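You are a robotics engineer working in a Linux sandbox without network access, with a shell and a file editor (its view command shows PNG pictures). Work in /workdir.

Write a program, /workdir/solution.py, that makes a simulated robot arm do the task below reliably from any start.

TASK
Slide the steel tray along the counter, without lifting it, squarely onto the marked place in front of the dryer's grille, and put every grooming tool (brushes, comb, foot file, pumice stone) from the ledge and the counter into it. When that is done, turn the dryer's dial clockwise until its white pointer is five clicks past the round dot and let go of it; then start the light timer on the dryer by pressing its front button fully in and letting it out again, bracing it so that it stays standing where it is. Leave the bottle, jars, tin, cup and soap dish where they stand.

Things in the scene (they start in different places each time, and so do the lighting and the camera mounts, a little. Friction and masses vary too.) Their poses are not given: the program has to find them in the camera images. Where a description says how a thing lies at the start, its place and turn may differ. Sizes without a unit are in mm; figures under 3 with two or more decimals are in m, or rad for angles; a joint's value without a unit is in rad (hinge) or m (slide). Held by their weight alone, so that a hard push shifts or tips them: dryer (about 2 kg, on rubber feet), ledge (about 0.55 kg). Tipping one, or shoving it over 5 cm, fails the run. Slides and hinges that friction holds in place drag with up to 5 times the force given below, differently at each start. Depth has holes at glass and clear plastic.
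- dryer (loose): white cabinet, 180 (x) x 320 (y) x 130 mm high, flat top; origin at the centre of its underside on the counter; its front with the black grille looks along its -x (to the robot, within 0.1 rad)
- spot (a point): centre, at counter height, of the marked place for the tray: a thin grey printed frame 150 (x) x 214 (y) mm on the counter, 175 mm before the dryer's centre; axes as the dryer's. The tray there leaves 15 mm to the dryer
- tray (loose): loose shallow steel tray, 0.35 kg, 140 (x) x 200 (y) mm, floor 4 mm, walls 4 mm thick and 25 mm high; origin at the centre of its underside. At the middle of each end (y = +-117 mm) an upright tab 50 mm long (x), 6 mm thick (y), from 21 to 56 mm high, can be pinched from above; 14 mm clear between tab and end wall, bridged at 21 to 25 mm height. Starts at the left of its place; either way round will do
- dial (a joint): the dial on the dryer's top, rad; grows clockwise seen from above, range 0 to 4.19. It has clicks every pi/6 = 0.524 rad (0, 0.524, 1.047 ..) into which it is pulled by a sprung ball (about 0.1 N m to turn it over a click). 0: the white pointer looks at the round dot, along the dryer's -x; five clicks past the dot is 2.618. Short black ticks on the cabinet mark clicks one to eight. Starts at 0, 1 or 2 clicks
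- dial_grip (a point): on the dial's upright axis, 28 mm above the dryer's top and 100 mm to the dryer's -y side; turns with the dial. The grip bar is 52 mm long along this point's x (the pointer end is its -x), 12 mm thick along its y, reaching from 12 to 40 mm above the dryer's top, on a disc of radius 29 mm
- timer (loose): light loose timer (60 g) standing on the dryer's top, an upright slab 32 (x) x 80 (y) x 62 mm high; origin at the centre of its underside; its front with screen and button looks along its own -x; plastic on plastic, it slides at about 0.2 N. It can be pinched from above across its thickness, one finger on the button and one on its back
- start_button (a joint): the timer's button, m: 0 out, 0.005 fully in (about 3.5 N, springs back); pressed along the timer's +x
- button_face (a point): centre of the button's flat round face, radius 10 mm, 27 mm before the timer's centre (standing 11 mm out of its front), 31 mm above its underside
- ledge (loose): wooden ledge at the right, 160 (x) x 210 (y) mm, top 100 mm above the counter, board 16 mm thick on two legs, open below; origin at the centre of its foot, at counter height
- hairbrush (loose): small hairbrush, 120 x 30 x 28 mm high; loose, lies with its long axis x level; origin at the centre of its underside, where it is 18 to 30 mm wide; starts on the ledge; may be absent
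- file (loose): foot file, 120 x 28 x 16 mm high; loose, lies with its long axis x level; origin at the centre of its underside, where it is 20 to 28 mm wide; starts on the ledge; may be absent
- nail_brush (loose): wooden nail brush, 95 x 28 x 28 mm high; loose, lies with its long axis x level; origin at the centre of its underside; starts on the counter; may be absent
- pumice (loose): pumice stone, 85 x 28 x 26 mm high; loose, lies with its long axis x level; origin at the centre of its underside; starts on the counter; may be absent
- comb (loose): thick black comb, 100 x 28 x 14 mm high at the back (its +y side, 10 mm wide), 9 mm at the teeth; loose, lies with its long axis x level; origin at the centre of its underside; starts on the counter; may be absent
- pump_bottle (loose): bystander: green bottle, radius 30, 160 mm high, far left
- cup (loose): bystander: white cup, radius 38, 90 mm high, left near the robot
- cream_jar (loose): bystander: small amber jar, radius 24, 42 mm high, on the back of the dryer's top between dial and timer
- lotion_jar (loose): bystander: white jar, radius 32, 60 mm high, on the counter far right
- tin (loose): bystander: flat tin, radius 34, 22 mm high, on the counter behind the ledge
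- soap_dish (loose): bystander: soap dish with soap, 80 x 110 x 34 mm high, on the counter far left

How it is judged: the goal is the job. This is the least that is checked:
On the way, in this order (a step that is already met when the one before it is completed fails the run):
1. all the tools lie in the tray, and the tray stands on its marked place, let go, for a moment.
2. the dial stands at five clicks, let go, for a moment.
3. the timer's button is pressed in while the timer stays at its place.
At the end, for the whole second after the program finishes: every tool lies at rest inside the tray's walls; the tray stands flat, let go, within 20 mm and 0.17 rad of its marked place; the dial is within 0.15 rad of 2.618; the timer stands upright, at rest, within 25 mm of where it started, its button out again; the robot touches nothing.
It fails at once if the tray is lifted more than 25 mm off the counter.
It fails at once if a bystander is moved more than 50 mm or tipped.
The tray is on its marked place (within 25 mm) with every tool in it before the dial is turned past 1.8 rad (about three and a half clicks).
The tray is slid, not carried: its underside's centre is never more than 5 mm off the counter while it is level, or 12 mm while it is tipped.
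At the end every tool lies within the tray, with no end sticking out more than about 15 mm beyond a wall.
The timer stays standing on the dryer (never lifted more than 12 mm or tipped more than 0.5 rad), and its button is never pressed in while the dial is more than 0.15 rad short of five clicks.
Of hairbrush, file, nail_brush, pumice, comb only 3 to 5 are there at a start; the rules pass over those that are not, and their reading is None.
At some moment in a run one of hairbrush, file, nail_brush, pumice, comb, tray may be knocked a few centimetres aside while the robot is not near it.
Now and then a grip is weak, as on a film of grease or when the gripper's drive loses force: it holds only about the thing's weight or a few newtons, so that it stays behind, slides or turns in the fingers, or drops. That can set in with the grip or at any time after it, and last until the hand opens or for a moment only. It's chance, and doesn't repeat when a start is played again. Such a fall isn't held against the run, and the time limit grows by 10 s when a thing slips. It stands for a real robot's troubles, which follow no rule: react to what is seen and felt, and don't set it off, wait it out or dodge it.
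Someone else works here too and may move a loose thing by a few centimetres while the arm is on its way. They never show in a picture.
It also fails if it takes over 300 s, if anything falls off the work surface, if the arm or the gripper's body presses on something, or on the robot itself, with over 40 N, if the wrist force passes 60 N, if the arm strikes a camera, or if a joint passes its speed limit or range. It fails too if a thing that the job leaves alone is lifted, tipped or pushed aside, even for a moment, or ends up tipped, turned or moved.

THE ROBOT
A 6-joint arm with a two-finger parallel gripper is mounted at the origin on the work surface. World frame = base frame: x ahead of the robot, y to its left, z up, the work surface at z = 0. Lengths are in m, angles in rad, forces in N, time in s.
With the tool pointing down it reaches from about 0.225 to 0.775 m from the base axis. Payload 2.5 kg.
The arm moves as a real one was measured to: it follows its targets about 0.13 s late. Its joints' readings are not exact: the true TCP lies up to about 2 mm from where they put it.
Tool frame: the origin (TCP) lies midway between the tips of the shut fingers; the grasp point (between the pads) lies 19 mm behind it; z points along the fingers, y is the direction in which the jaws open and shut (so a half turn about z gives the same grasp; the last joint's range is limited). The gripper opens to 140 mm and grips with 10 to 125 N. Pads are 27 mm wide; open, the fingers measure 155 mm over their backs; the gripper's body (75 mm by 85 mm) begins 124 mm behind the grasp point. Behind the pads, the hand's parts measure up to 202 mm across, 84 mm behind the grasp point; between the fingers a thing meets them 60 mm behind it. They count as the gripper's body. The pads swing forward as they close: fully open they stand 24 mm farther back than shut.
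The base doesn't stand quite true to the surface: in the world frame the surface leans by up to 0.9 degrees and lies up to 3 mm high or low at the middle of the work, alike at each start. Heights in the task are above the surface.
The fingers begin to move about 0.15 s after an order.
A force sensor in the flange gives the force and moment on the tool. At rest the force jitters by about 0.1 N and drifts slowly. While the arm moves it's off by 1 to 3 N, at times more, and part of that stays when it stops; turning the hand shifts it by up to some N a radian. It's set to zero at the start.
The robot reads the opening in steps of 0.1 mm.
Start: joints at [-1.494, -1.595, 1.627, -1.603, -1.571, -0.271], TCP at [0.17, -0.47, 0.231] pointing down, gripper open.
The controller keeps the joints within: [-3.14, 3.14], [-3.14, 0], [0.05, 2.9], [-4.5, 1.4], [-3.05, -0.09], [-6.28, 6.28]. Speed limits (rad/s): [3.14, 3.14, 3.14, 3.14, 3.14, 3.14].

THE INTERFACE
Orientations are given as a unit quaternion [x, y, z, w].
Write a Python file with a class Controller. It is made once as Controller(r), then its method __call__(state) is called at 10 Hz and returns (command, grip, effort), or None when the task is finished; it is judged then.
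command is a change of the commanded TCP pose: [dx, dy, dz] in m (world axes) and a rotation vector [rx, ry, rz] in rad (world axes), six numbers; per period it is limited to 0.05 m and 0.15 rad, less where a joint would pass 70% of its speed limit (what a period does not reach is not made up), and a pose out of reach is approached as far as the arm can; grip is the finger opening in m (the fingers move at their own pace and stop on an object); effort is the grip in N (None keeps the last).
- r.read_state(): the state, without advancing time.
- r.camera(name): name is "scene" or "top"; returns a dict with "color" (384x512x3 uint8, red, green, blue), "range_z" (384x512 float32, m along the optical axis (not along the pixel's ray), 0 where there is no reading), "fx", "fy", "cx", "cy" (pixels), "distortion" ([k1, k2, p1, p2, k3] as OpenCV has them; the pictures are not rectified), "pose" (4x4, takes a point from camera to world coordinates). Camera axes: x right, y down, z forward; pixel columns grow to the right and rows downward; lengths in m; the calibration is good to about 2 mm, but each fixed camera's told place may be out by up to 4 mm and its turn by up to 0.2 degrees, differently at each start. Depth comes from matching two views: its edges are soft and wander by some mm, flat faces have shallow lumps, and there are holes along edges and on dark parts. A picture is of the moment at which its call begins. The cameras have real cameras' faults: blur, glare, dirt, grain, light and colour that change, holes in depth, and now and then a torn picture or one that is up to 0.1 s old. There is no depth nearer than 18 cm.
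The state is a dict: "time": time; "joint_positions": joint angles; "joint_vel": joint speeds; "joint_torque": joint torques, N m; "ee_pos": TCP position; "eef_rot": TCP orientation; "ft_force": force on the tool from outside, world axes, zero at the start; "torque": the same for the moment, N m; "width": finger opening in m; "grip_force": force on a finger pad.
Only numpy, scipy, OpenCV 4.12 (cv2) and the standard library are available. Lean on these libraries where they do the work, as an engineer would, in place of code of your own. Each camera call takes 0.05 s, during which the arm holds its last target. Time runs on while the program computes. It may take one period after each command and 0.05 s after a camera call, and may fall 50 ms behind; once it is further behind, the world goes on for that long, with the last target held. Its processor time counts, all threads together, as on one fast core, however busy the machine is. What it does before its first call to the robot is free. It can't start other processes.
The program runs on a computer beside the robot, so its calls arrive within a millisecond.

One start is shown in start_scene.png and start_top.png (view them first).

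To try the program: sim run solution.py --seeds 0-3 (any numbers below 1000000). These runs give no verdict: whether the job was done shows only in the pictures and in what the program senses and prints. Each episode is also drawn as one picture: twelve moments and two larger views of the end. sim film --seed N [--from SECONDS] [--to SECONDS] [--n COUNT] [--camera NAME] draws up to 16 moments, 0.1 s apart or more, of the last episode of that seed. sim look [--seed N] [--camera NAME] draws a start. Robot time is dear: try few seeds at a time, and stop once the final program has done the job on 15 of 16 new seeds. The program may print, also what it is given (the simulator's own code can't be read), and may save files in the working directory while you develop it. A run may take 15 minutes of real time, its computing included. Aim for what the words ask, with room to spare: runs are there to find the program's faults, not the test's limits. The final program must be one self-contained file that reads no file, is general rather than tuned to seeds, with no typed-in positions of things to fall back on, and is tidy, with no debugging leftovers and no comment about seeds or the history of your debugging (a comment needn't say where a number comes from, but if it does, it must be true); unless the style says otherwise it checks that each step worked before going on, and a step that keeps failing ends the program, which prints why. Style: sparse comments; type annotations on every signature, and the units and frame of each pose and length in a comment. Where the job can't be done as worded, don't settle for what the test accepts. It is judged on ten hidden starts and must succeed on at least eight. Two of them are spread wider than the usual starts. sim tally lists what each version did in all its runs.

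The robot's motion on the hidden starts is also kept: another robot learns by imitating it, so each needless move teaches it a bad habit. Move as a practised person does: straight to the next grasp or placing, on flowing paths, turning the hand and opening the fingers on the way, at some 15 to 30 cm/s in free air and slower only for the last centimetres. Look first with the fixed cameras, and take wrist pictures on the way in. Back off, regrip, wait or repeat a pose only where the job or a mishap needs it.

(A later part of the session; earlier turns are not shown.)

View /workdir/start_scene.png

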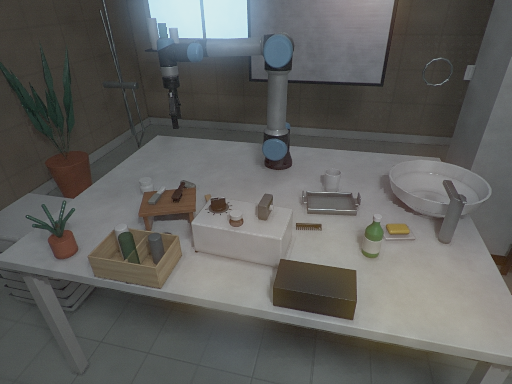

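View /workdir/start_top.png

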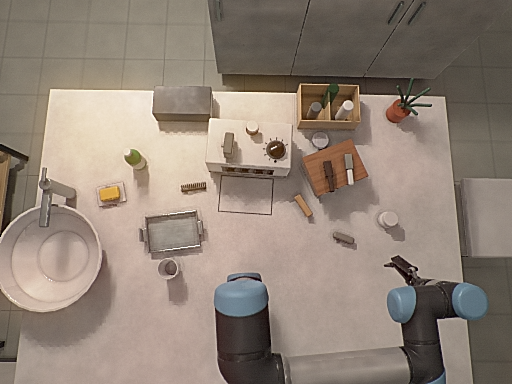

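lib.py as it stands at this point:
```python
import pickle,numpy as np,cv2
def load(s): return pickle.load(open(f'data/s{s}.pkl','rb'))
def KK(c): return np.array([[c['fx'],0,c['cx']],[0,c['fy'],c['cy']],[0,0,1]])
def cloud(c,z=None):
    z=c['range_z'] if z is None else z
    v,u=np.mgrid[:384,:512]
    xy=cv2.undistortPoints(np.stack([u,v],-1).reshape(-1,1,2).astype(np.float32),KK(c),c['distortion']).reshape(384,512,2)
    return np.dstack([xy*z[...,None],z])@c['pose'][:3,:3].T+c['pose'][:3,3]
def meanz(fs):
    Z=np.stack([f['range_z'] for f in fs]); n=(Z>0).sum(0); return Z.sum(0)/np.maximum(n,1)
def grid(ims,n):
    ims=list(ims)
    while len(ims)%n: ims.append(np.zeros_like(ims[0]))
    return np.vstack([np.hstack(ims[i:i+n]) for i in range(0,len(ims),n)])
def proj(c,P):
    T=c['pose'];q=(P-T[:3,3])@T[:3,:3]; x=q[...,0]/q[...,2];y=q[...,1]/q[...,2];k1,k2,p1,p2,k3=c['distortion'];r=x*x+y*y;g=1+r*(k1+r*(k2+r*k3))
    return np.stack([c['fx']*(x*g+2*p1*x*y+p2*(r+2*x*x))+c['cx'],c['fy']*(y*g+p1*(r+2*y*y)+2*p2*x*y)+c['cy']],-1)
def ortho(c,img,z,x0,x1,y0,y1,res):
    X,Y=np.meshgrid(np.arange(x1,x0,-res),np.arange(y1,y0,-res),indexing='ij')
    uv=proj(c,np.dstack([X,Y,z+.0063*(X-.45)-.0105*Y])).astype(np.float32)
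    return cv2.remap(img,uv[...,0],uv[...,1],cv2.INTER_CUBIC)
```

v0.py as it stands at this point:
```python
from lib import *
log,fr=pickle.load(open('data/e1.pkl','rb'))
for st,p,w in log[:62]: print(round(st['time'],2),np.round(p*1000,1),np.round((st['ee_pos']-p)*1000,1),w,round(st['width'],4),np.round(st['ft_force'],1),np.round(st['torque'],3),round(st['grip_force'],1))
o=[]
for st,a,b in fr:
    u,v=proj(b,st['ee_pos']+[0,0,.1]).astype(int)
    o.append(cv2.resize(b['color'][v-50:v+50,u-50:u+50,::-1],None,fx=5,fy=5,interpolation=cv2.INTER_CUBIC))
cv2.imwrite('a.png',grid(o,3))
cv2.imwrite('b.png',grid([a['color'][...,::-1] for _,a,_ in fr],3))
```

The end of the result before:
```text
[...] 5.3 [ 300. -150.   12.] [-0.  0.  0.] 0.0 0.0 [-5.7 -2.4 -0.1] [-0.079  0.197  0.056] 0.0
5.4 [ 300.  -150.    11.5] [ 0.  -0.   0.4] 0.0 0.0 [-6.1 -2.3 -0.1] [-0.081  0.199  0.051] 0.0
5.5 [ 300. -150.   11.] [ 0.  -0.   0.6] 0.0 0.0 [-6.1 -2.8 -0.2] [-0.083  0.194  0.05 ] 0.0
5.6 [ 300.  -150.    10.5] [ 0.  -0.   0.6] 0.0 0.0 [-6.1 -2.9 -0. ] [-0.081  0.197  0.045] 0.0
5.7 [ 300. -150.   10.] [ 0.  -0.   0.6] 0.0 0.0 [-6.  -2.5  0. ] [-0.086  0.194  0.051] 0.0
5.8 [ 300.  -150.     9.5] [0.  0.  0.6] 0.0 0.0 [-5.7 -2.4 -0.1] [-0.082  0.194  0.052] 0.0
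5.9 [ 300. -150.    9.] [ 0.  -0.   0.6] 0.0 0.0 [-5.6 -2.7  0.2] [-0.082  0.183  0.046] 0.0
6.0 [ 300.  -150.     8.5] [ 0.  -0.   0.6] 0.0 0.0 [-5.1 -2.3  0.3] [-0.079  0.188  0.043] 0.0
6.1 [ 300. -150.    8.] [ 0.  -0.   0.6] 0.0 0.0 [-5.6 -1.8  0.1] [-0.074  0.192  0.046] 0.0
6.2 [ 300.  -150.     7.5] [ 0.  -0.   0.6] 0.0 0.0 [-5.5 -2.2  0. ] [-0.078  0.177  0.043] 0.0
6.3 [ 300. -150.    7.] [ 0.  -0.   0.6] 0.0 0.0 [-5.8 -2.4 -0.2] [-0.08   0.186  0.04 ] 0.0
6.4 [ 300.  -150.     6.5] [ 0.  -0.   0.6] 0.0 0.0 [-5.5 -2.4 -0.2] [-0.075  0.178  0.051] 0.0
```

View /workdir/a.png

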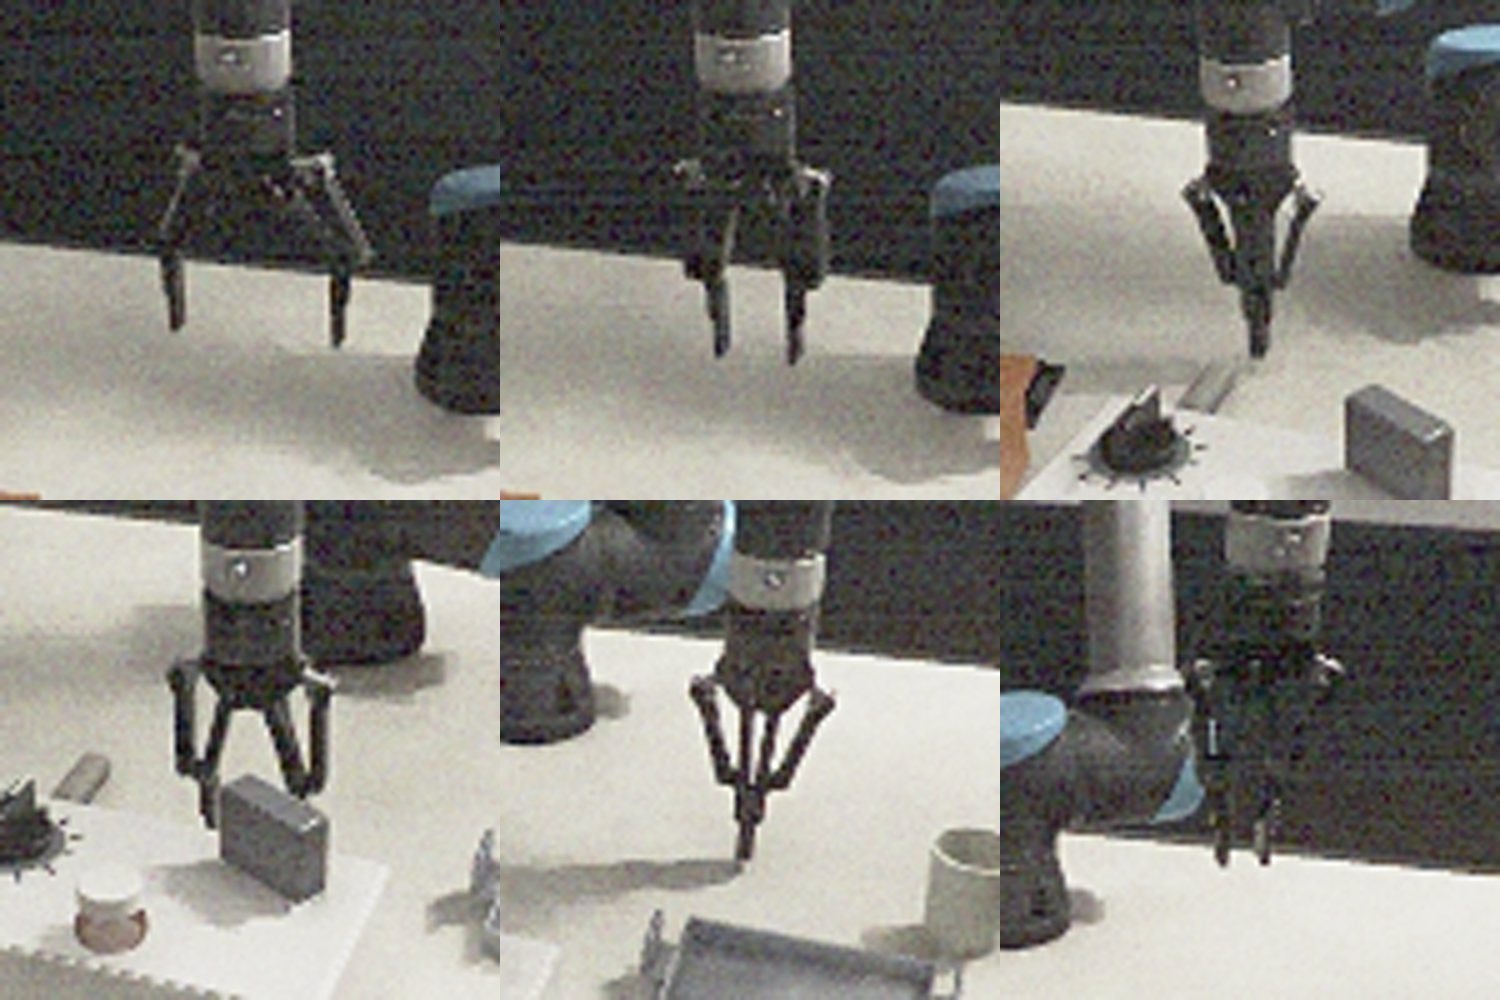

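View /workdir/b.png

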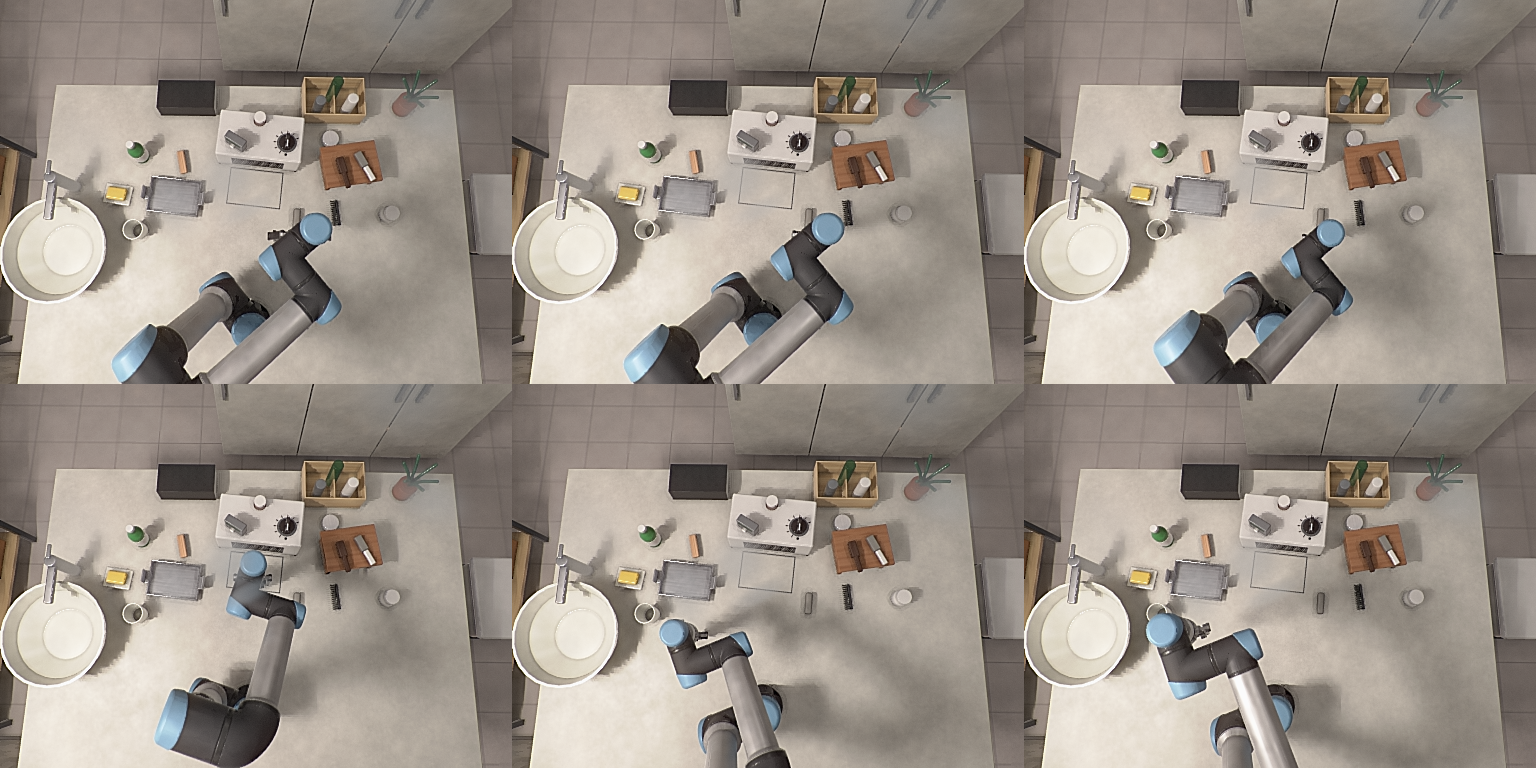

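```bash
cd /workdir; cat > v0.py <<'E'
from lib import *
from scipy.spatial.transform import Rotation as R
def level(fs):
    c=dict(fs[0]);z=meanz(fs);P=cloud(c,z); m=(z>0)&(P[...,0]>.1)&(P[...,0]<.85)&(abs(P[...,1])<.65)&(abs(P[...,2])<.03)
    p=P[m];A=np.c_[p[:,0]-.45,p[:,1],np.ones(len(p))];k=np.ones(len(p),bool)
    for _ in range(5):
        w=np.linalg.lstsq(A[k],p[k,2],rcond=None)[0]; r=p[:,2]-A@w; k=abs(r)<2.5*r[k].std()
    rv=np.cross([-w[0],-w[1],1],[-.0064,.0106,1]); T=c['pose'].copy();T[:3,:3]=R.from_rotvec(rv).as_matrix()@T[:3,:3]; c['pose']=T
    return c,w
def cap(c,im,p,h):
    uv=proj(c,p+[0,0,h]); f=im.astype(float)+5; b=np.log(f[...,2]/f[...,0])
    v,u=np.mgrid[:384,:512]; d=np.hypot(u-uv[0],v-uv[1])
    lvl=np.median(b[d<8]); m=((b>lvl*.5)&(d<27)).astype(np.uint8)
    n,lab,st,ce=cv2.connectedComponentsWithStats(m); k=lab[int(uv[1]),int(uv[0])]
    J=np.array([(proj(c,p+[0,0,h]+e)-uv)/.001 for e in ([.001,0,0],[0,.001,0])]).T
    return np.linalg.solve(J,ce[k]-uv)*1000,st[k,4],cv2.resize(np.hstack([x[int(uv[1])-30:int(uv[1])+30,int(uv[0])-30:int(uv[0])+30] for x in (im[...,::-1],np.dstack([(lab==k).astype(np.uint8)*255]*3))]),(360,180))
log,fr=pickle.load(open('data/e1.pkl','rb')); d=load(0); c,w=level(d['top']);o=[]
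for h in (.385,.395):
  for st,a,b in [(d['state'],d['top'][0],0)]+fr:
    e,n,im=cap(c,a['color'],st['ee_pos'],h); print(h,st['ee_pos'].round(2),e.round(1),n)
    if h<.39:o.append(im)
for s in range(24):
    d=load(s); c,w=level(d['top']); p=d['state']['ee_pos']
    try:
        e,n,im=cap(c,d['top'][0]['color'],p,.39); o.append(im)
        print(s,cap(d['top'][0],d['top'][0]['color'],p,.39)[0].round(1),e.round(1),n,(w*1000).round(1))
    except Exception as x: print(s,x)
cv2.imwrite('a.png',grid(o,4))
E
python3 v0.py
```

View /workdir/a.png

```text
0.385 [ 0.17 -0.47  0.23] [0.3 4. ] 1193
0.385 [ 0.3  -0.15  0.15] [-0.8  3.9] 838
0.385 [ 0.3  -0.15  0.15] [-0.6  4.2] 832
0.385 [ 0.3  -0.15  0.02] [-0.6  4.1] 619
0.385 [0.45 0.   0.01] [-1.3  0. ] 544
0.385 [0.25 0.25 0.01] [1.6 1. ] 583
0.385 [0.25 0.25 0.2 ] [ 2.  -0.7] 962
0.395 [ 0.17 -0.47  0.23] [ 1.  10.5] 1193
0.395 [ 0.3  -0.15  0.15] [-1.7  5.8] 838
0.395 [ 0.3  -0.15  0.15] [-1.6  6.1] 832
0.395 [ 0.3  -0.15  0.02] [-1.4  5.8] 619
0.395 [0.45 0.   0.01] [-3.6  0.2] 545
0.395 [0.25 0.25 0.01] [ 1.3 -1.5] 583
0.395 [0.25 0.25 0.2 ] [ 1.6 -3.8] 962
0 [-1.   5.8] [0.6 7.2] 1193 [  4.3 -12.    2.8]
1 [-0.9 12.3] [-0.5  9.1] 1187 [ 5.7 -7.6  2.4]
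2 [0.8 6.4] [1.3 6.1] 1275 [  5.7 -10.2  -2.4]
3 [-0.1  3.2] [1.1 6.7] 1157 [  5.1 -14.1   9.9]
4 [-1.7  8.6] [-1.3  8.3] 1077 [  5.8 -10.3   4. ]
5 [-1.2  8.6] [-0.3  8.4] 1160 [  5.2 -10.3   0.7]
6 [0.4 6.3] [-0.   8.7] 1224 [  7.  -12.9  -1.9]
7 [-1.6  5.9] [-3.1  7.3] 1249 [  8.7 -12.1  -4.9]
8 [-2.4 -0.1] [-1.5  1.9] 973 [  5.4 -12.5  -5.8]
9 [ 2.4 10.1] [ 2.5 11.5] 1204 [  6.1 -12.2  -2.4]
10 [-1.9  8. ] [1.5 5.6] 1210 [ 1.7 -8.1 10. ]
11 [-2.6  7.7] [-0.1  8. ] 1108 [  3.1 -10.8   3.3]
12 [-1.7 10.9] [-2.4  9.3] 1185 [ 7.1 -9.  -1. ]
13 [1.7 9.3] [-0.8  8.1] 1150 [ 9.6 -9.7  5.7]
14 [1.6 8.4] [2.  9.4] 1227 [  6.  -11.5   2.2]
15 [0.8 4.2] [2.  4.2] 1165 [  4.7 -10.5  -0.7]
16 [-4.8  3.8] [-4.   7.2] 1303 [  5.5 -13.8  -1.6]
17 [-4.   9.4] [-2.   9.7] 1115 [  3.8 -10.7  -4.7]
18 [2.  8.9] [1.9 9. ] 1089 [  6.5 -10.7  -0.1]
19 [4.5 9.9] [4.8 9.3] 1107 [ 5.9 -9.9 -2.8]
20 [1.1 2. ] [2.7 6.1] 1120 [  4.6 -14.3   4.4]
21 [4.1 8.5] [2.  5.9] 1062 [ 9.  -8.2  1. ]
22 [-3.8  6.3] [-4.4  6. ] 1215 [  7.2 -10.4  -2.6]
23 [-0.2  5.5] [-0.3  4.1] 1239 [ 6.5 -9.2  3.5]
```

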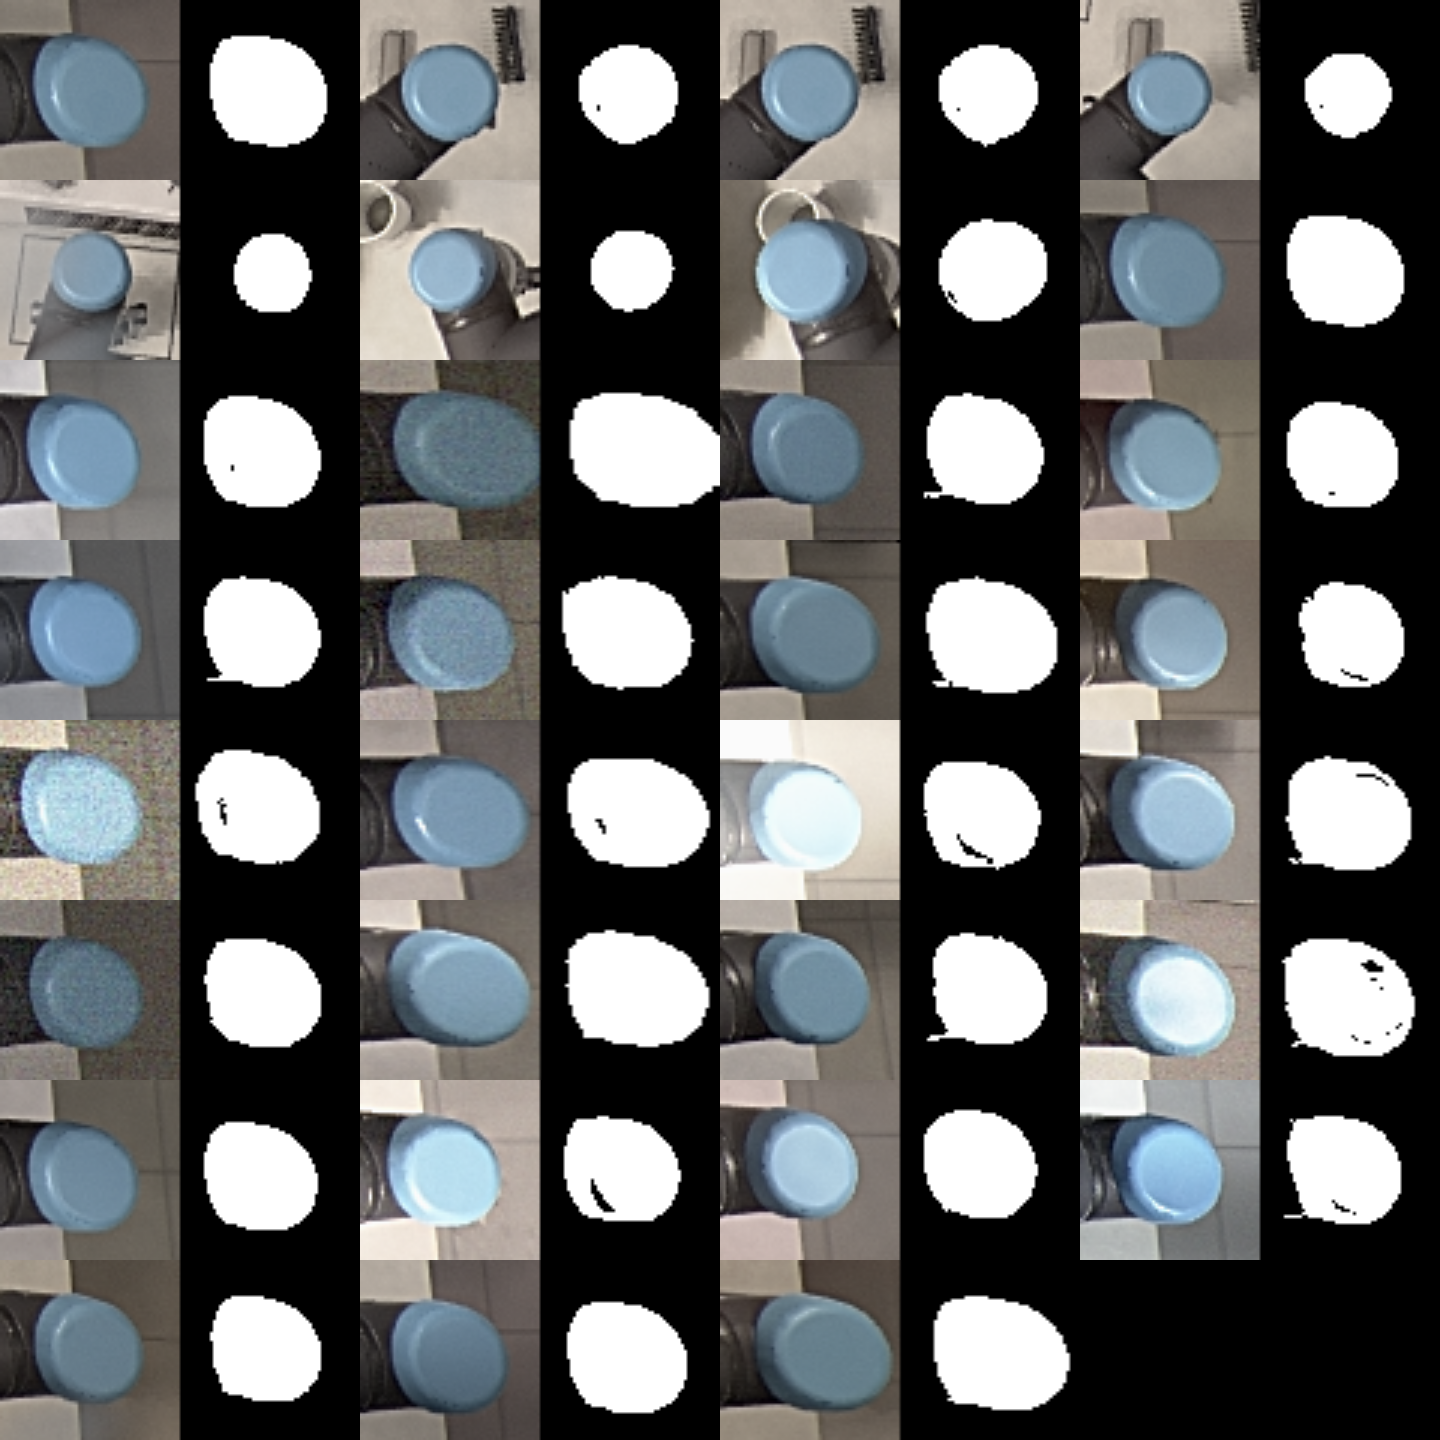

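```bash
cd /workdir; cat > p_core.py <<'E'
"""Tidy a grooming counter: slide the tray home, fill it, set the dryer's dial and start its timer.

Lengths are in m, angles in rad, forces in N, times in s. Unless a comment says otherwise, poses
are in the counter frame: the base frame leaned so that the counter is z = 0. A flat pose is
(x, y, yaw) in that frame.
"""
from __future__ import annotations

import itertools
from dataclasses import dataclass, field
from typing import Any, Callable, Generator, Iterable, Optional

import cv2
import numpy as np
from scipy import ndimage
from scipy.spatial import cKDTree
from scipy.spatial.transform import Rotation

cv2.setNumThreads(1)

Array = np.ndarray

# Counter frame in the base frame (rad, m), measured with the cameras and by touch.
COUNTER_LEAN = Rotation.from_rotvec([-0.0106, -0.0064, 0.0])
COUNTER_ORIGIN = np.array([0.0, 0.0, -0.0026])
WORK_CENTRE = np.array([0.47, 0.0, 0.0])  # flat pose of the searched area
WORK_HALF = (0.33, 0.66)  # its half size, m

DRYER_HALF, DRYER_TOP = (0.09, 0.16), 0.13  # m, dryer frame
SPOT_HALF, SPOT_AHEAD = (0.075, 0.107), 0.175  # m, dryer frame
LEDGE_HALF, LEDGE_TOP = (0.08, 0.105), 0.10  # m, ledge frame
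TRAY_HALF, TRAY_WALL, TRAY_RIM = (0.07, 0.10), 0.004, 0.025  # m, tray frame; floor as thick as wall
TAB_Y, TAB_HALF, TAB_TOP = 0.117, (0.025, 0.003), 0.056  # m, tray frame
TIMER_HALF, TIMER_TOP = (0.016, 0.04), 0.062  # m, timer frame
BAR_HALF, BAR_TOP, DISC_TOP = (0.026, 0.006), 0.04, 0.012  # m, dial frame, above the dryer's top
CLICK = np.pi / 6


def wrap(angle: float, period: float = 2 * np.pi) -> float:
    return (angle + period / 2) % period - period / 2


def turn(yaw: float) -> Array:
    return np.array([[np.cos(yaw), -np.sin(yaw)], [np.sin(yaw), np.cos(yaw)]])


def compose(pose: Array, local: Iterable[float]) -> Array:
    """Flat pose `local`, given in the frame of flat pose `pose`, in the counter frame."""
    x, y, yaw = local
    return np.append(pose[:2] + turn(pose[2]) @ (x, y), pose[2] + yaw)


def relative(pose: Array, other: Array) -> Array:
    """Flat pose `other` in the frame of flat pose `pose`."""
    return np.append((other[:2] - pose[:2]) @ turn(pose[2]), wrap(other[2] - pose[2]))


def box_distance(points: Array, pose: Array, half: Iterable[float]) -> Array:
    """Signed level distance (m) of points from a rectangle with a flat pose and half size (m)."""
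    over = np.abs((points[..., :2] - pose[:2]) @ turn(pose[2])) - half
    return np.linalg.norm(np.maximum(over, 0), axis=-1) + np.minimum(over.max(axis=-1), 0)


# ---------------------------------------------------------------- pictures

def mean_depth(frames: list[dict]) -> Array:
    """Mean reading along the optical axis, m; 0 where there is none."""
    depths = np.stack([frame["range_z"] for frame in frames])
    return depths.sum(axis=0) / np.maximum((depths > 0).sum(axis=0), 1).astype(np.float32)


class Camera:
    """A fixed camera, its tilt and depth scale corrected so that it sees the counter at z = 0."""

    def __init__(self, frames: list[dict]) -> None:
        first = frames[0]
        self.matrix = np.array([[first["fx"], 0, first["cx"]], [0, first["fy"], first["cy"]], [0, 0, 1]])
        self.distortion = np.asarray(first["distortion"], float)
        self.rot = COUNTER_LEAN.inv().as_matrix() @ first["pose"][:3, :3]  # camera to counter frame
        self.pos = COUNTER_LEAN.inv().apply(first["pose"][:3, 3] - COUNTER_ORIGIN)  # m, counter frame
        depth = mean_depth(frames)
        pixels = np.indices(depth.shape, np.float32)[::-1].reshape(2, -1).T.reshape(-1, 1, 2)
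        rays = cv2.undistortPoints(np.ascontiguousarray(pixels), self.matrix, self.distortion)
        rays = np.dstack([rays.reshape(*depth.shape, 2), np.ones(depth.shape, np.float32)])
        points = (rays[::3, ::3] * depth[::3, ::3, None]).reshape(-1, 3) @ self.rot.T + self.pos
        points = points[(box_distance(points, WORK_CENTRE, WORK_HALF) < 0.03) & (np.abs(points[:, 2]) < 0.03)]
        design = np.c_[points[:, :2] - self.pos[:2], np.ones(len(points))]
        flat = np.ones(len(points), bool)
        for _ in range(5):
            plane = np.linalg.lstsq(design[flat], points[flat, 2], rcond=None)[0]
            misfit = points[:, 2] - design @ plane
            flat = np.abs(misfit) < 2.5 * misfit[flat].std()
        self.rot = Rotation.from_rotvec([-plane[1], plane[0], 0]).as_matrix() @ self.rot
        scale = self.pos[2] / (self.pos[2] - plane[2])
        self.rays = (rays @ self.rot.T * scale).astype(np.float32)  # counter frame, per m of reading

    def project(self, points: Array) -> tuple[Array, Array]:
        """Pixels of points (m, counter frame), and pixels per m at their distance."""
        local = (np.reshape(points, (-1, 3)) - self.pos) @ self.rot
        pixels = cv2.projectPoints(local, np.zeros(3), np.zeros(3), self.matrix, self.distortion)[0]
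        return pixels[:, 0], self.matrix[0, 0] / local[:, 2]

    def onto(self, points: Array, z: float) -> Array:
        """Where points (m, counter frame) appear on the level plane at height z (m)."""
        offsets = points - self.pos
        return self.pos[:2] + offsets[..., :2] * ((z - self.pos[2]) / offsets[..., 2:])


LIGHT, WARM, HEIGHT, SEEN = range(4)


class View:
    """Log brightness, log red over blue, height (m) and a mask of what the arm leaves in sight."""

    def __init__(self, camera: Camera, frames: list[dict], arm: list[tuple[Array, Array, float]]) -> None:
        self.camera = camera
        colours = np.stack([frame["color"] for frame in frames])
        if len(frames) >= 3:
            # Leave out the odd picture, which may be torn.
            coarse = colours[:, ::4, ::4, 1].astype(np.float32)
            coarse /= coarse.mean(axis=(1, 2), keepdims=True)
            worst = np.abs(coarse - np.median(coarse, axis=0)).mean(axis=2).max(axis=1).argmax()
            colours = np.delete(colours, worst, axis=0)
        red, green, blue = cv2.split(colours.mean(axis=0, dtype=np.float32) + 12)
        depth = mean_depth(frames)
        valid = (depth > 0).astype(np.float32)
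        height = (np.float32(camera.pos[2]) + camera.rays[..., 2] * depth) * valid
        height = np.where(depth > 0, height, cv2.blur(height, (5, 5)) / np.maximum(cv2.blur(valid, (5, 5)), 0.01))
        seen = np.ones(depth.shape, np.uint8)
        for start, end, radius in arm:
            pixels, scales = camera.project(np.array([start, end]))
            ends = [tuple(pixel) for pixel in pixels.round().astype(int).tolist()]
            cv2.line(seen, *ends, 0, int(2 * radius * scales.max()) + 2)
        self.image = cv2.merge([cv2.log((red + green + blue) / 3), cv2.log(red / blue), height,
                                seen.astype(np.float32)])

    def patch(self, pose: Array, z: float, half: Iterable[float], step: float) -> Array:
        """The picture laid on the plane at height z (m), centred on a flat pose.

        Columns run along the pose's x and rows along its y, `step` (m) apart, out to `half` (m).
        """
        count = np.round(np.asarray(half) / step).astype(int)
        axes = turn(pose[2]) * step
        corner = np.append(pose[:2] - axes @ count, z) - self.camera.pos
        to_camera = self.camera.rot.T @ np.c_[np.vstack([axes, [0, 0]]), corner]
        maps = cv2.initUndistortRectifyMap(self.camera.matrix, self.camera.distortion, np.linalg.inv(to_camera),
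                                           np.eye(3), tuple((2 * count + 1).tolist()), cv2.CV_32FC1)
        return cv2.remap(self.image, *maps, cv2.INTER_LINEAR)


def lattice(half: Iterable[float], step: float) -> Array:
    """The (x, y) of each cell of a patch, m, in the patch's frame."""
    nx, ny = np.round(np.asarray(half) / step).astype(int)
    return np.dstack(np.meshgrid(np.arange(-nx, nx + 1), np.arange(-ny, ny + 1))) * step
E
cat > v0.py <<'E'
from lib import *
from p_core import *
o=[]
def sh(x,a,b): return cv2.applyColorMap(np.clip((x-a)/(b-a)*255,0,255).astype(np.uint8),cv2.COLORMAP_TURBO)
for s in (2,11,13,20,23,18):
    d=load(s); c=Camera(d['top']); v=View(c,d['top'],[])
    p=v.patch(np.array([.5,0,np.pi/2]),.02,(.6,.25),.002)[::1,::-1]
    L=p[...,0]
    o+=[cv2.cvtColor(np.clip((L-np.median(L)+1.5)*130,0,255).astype(np.uint8),cv2.COLOR_GRAY2BGR),sh(p[...,1],-.2,.8),np.where((p[...,2]<.06)[...,None],sh(p[...,2],-.01,.04),sh(p[...,2],.09,.15))]
cv2.imwrite('a.png',grid(o,3))
E
python3 v0.py
```

View /workdir/a.png

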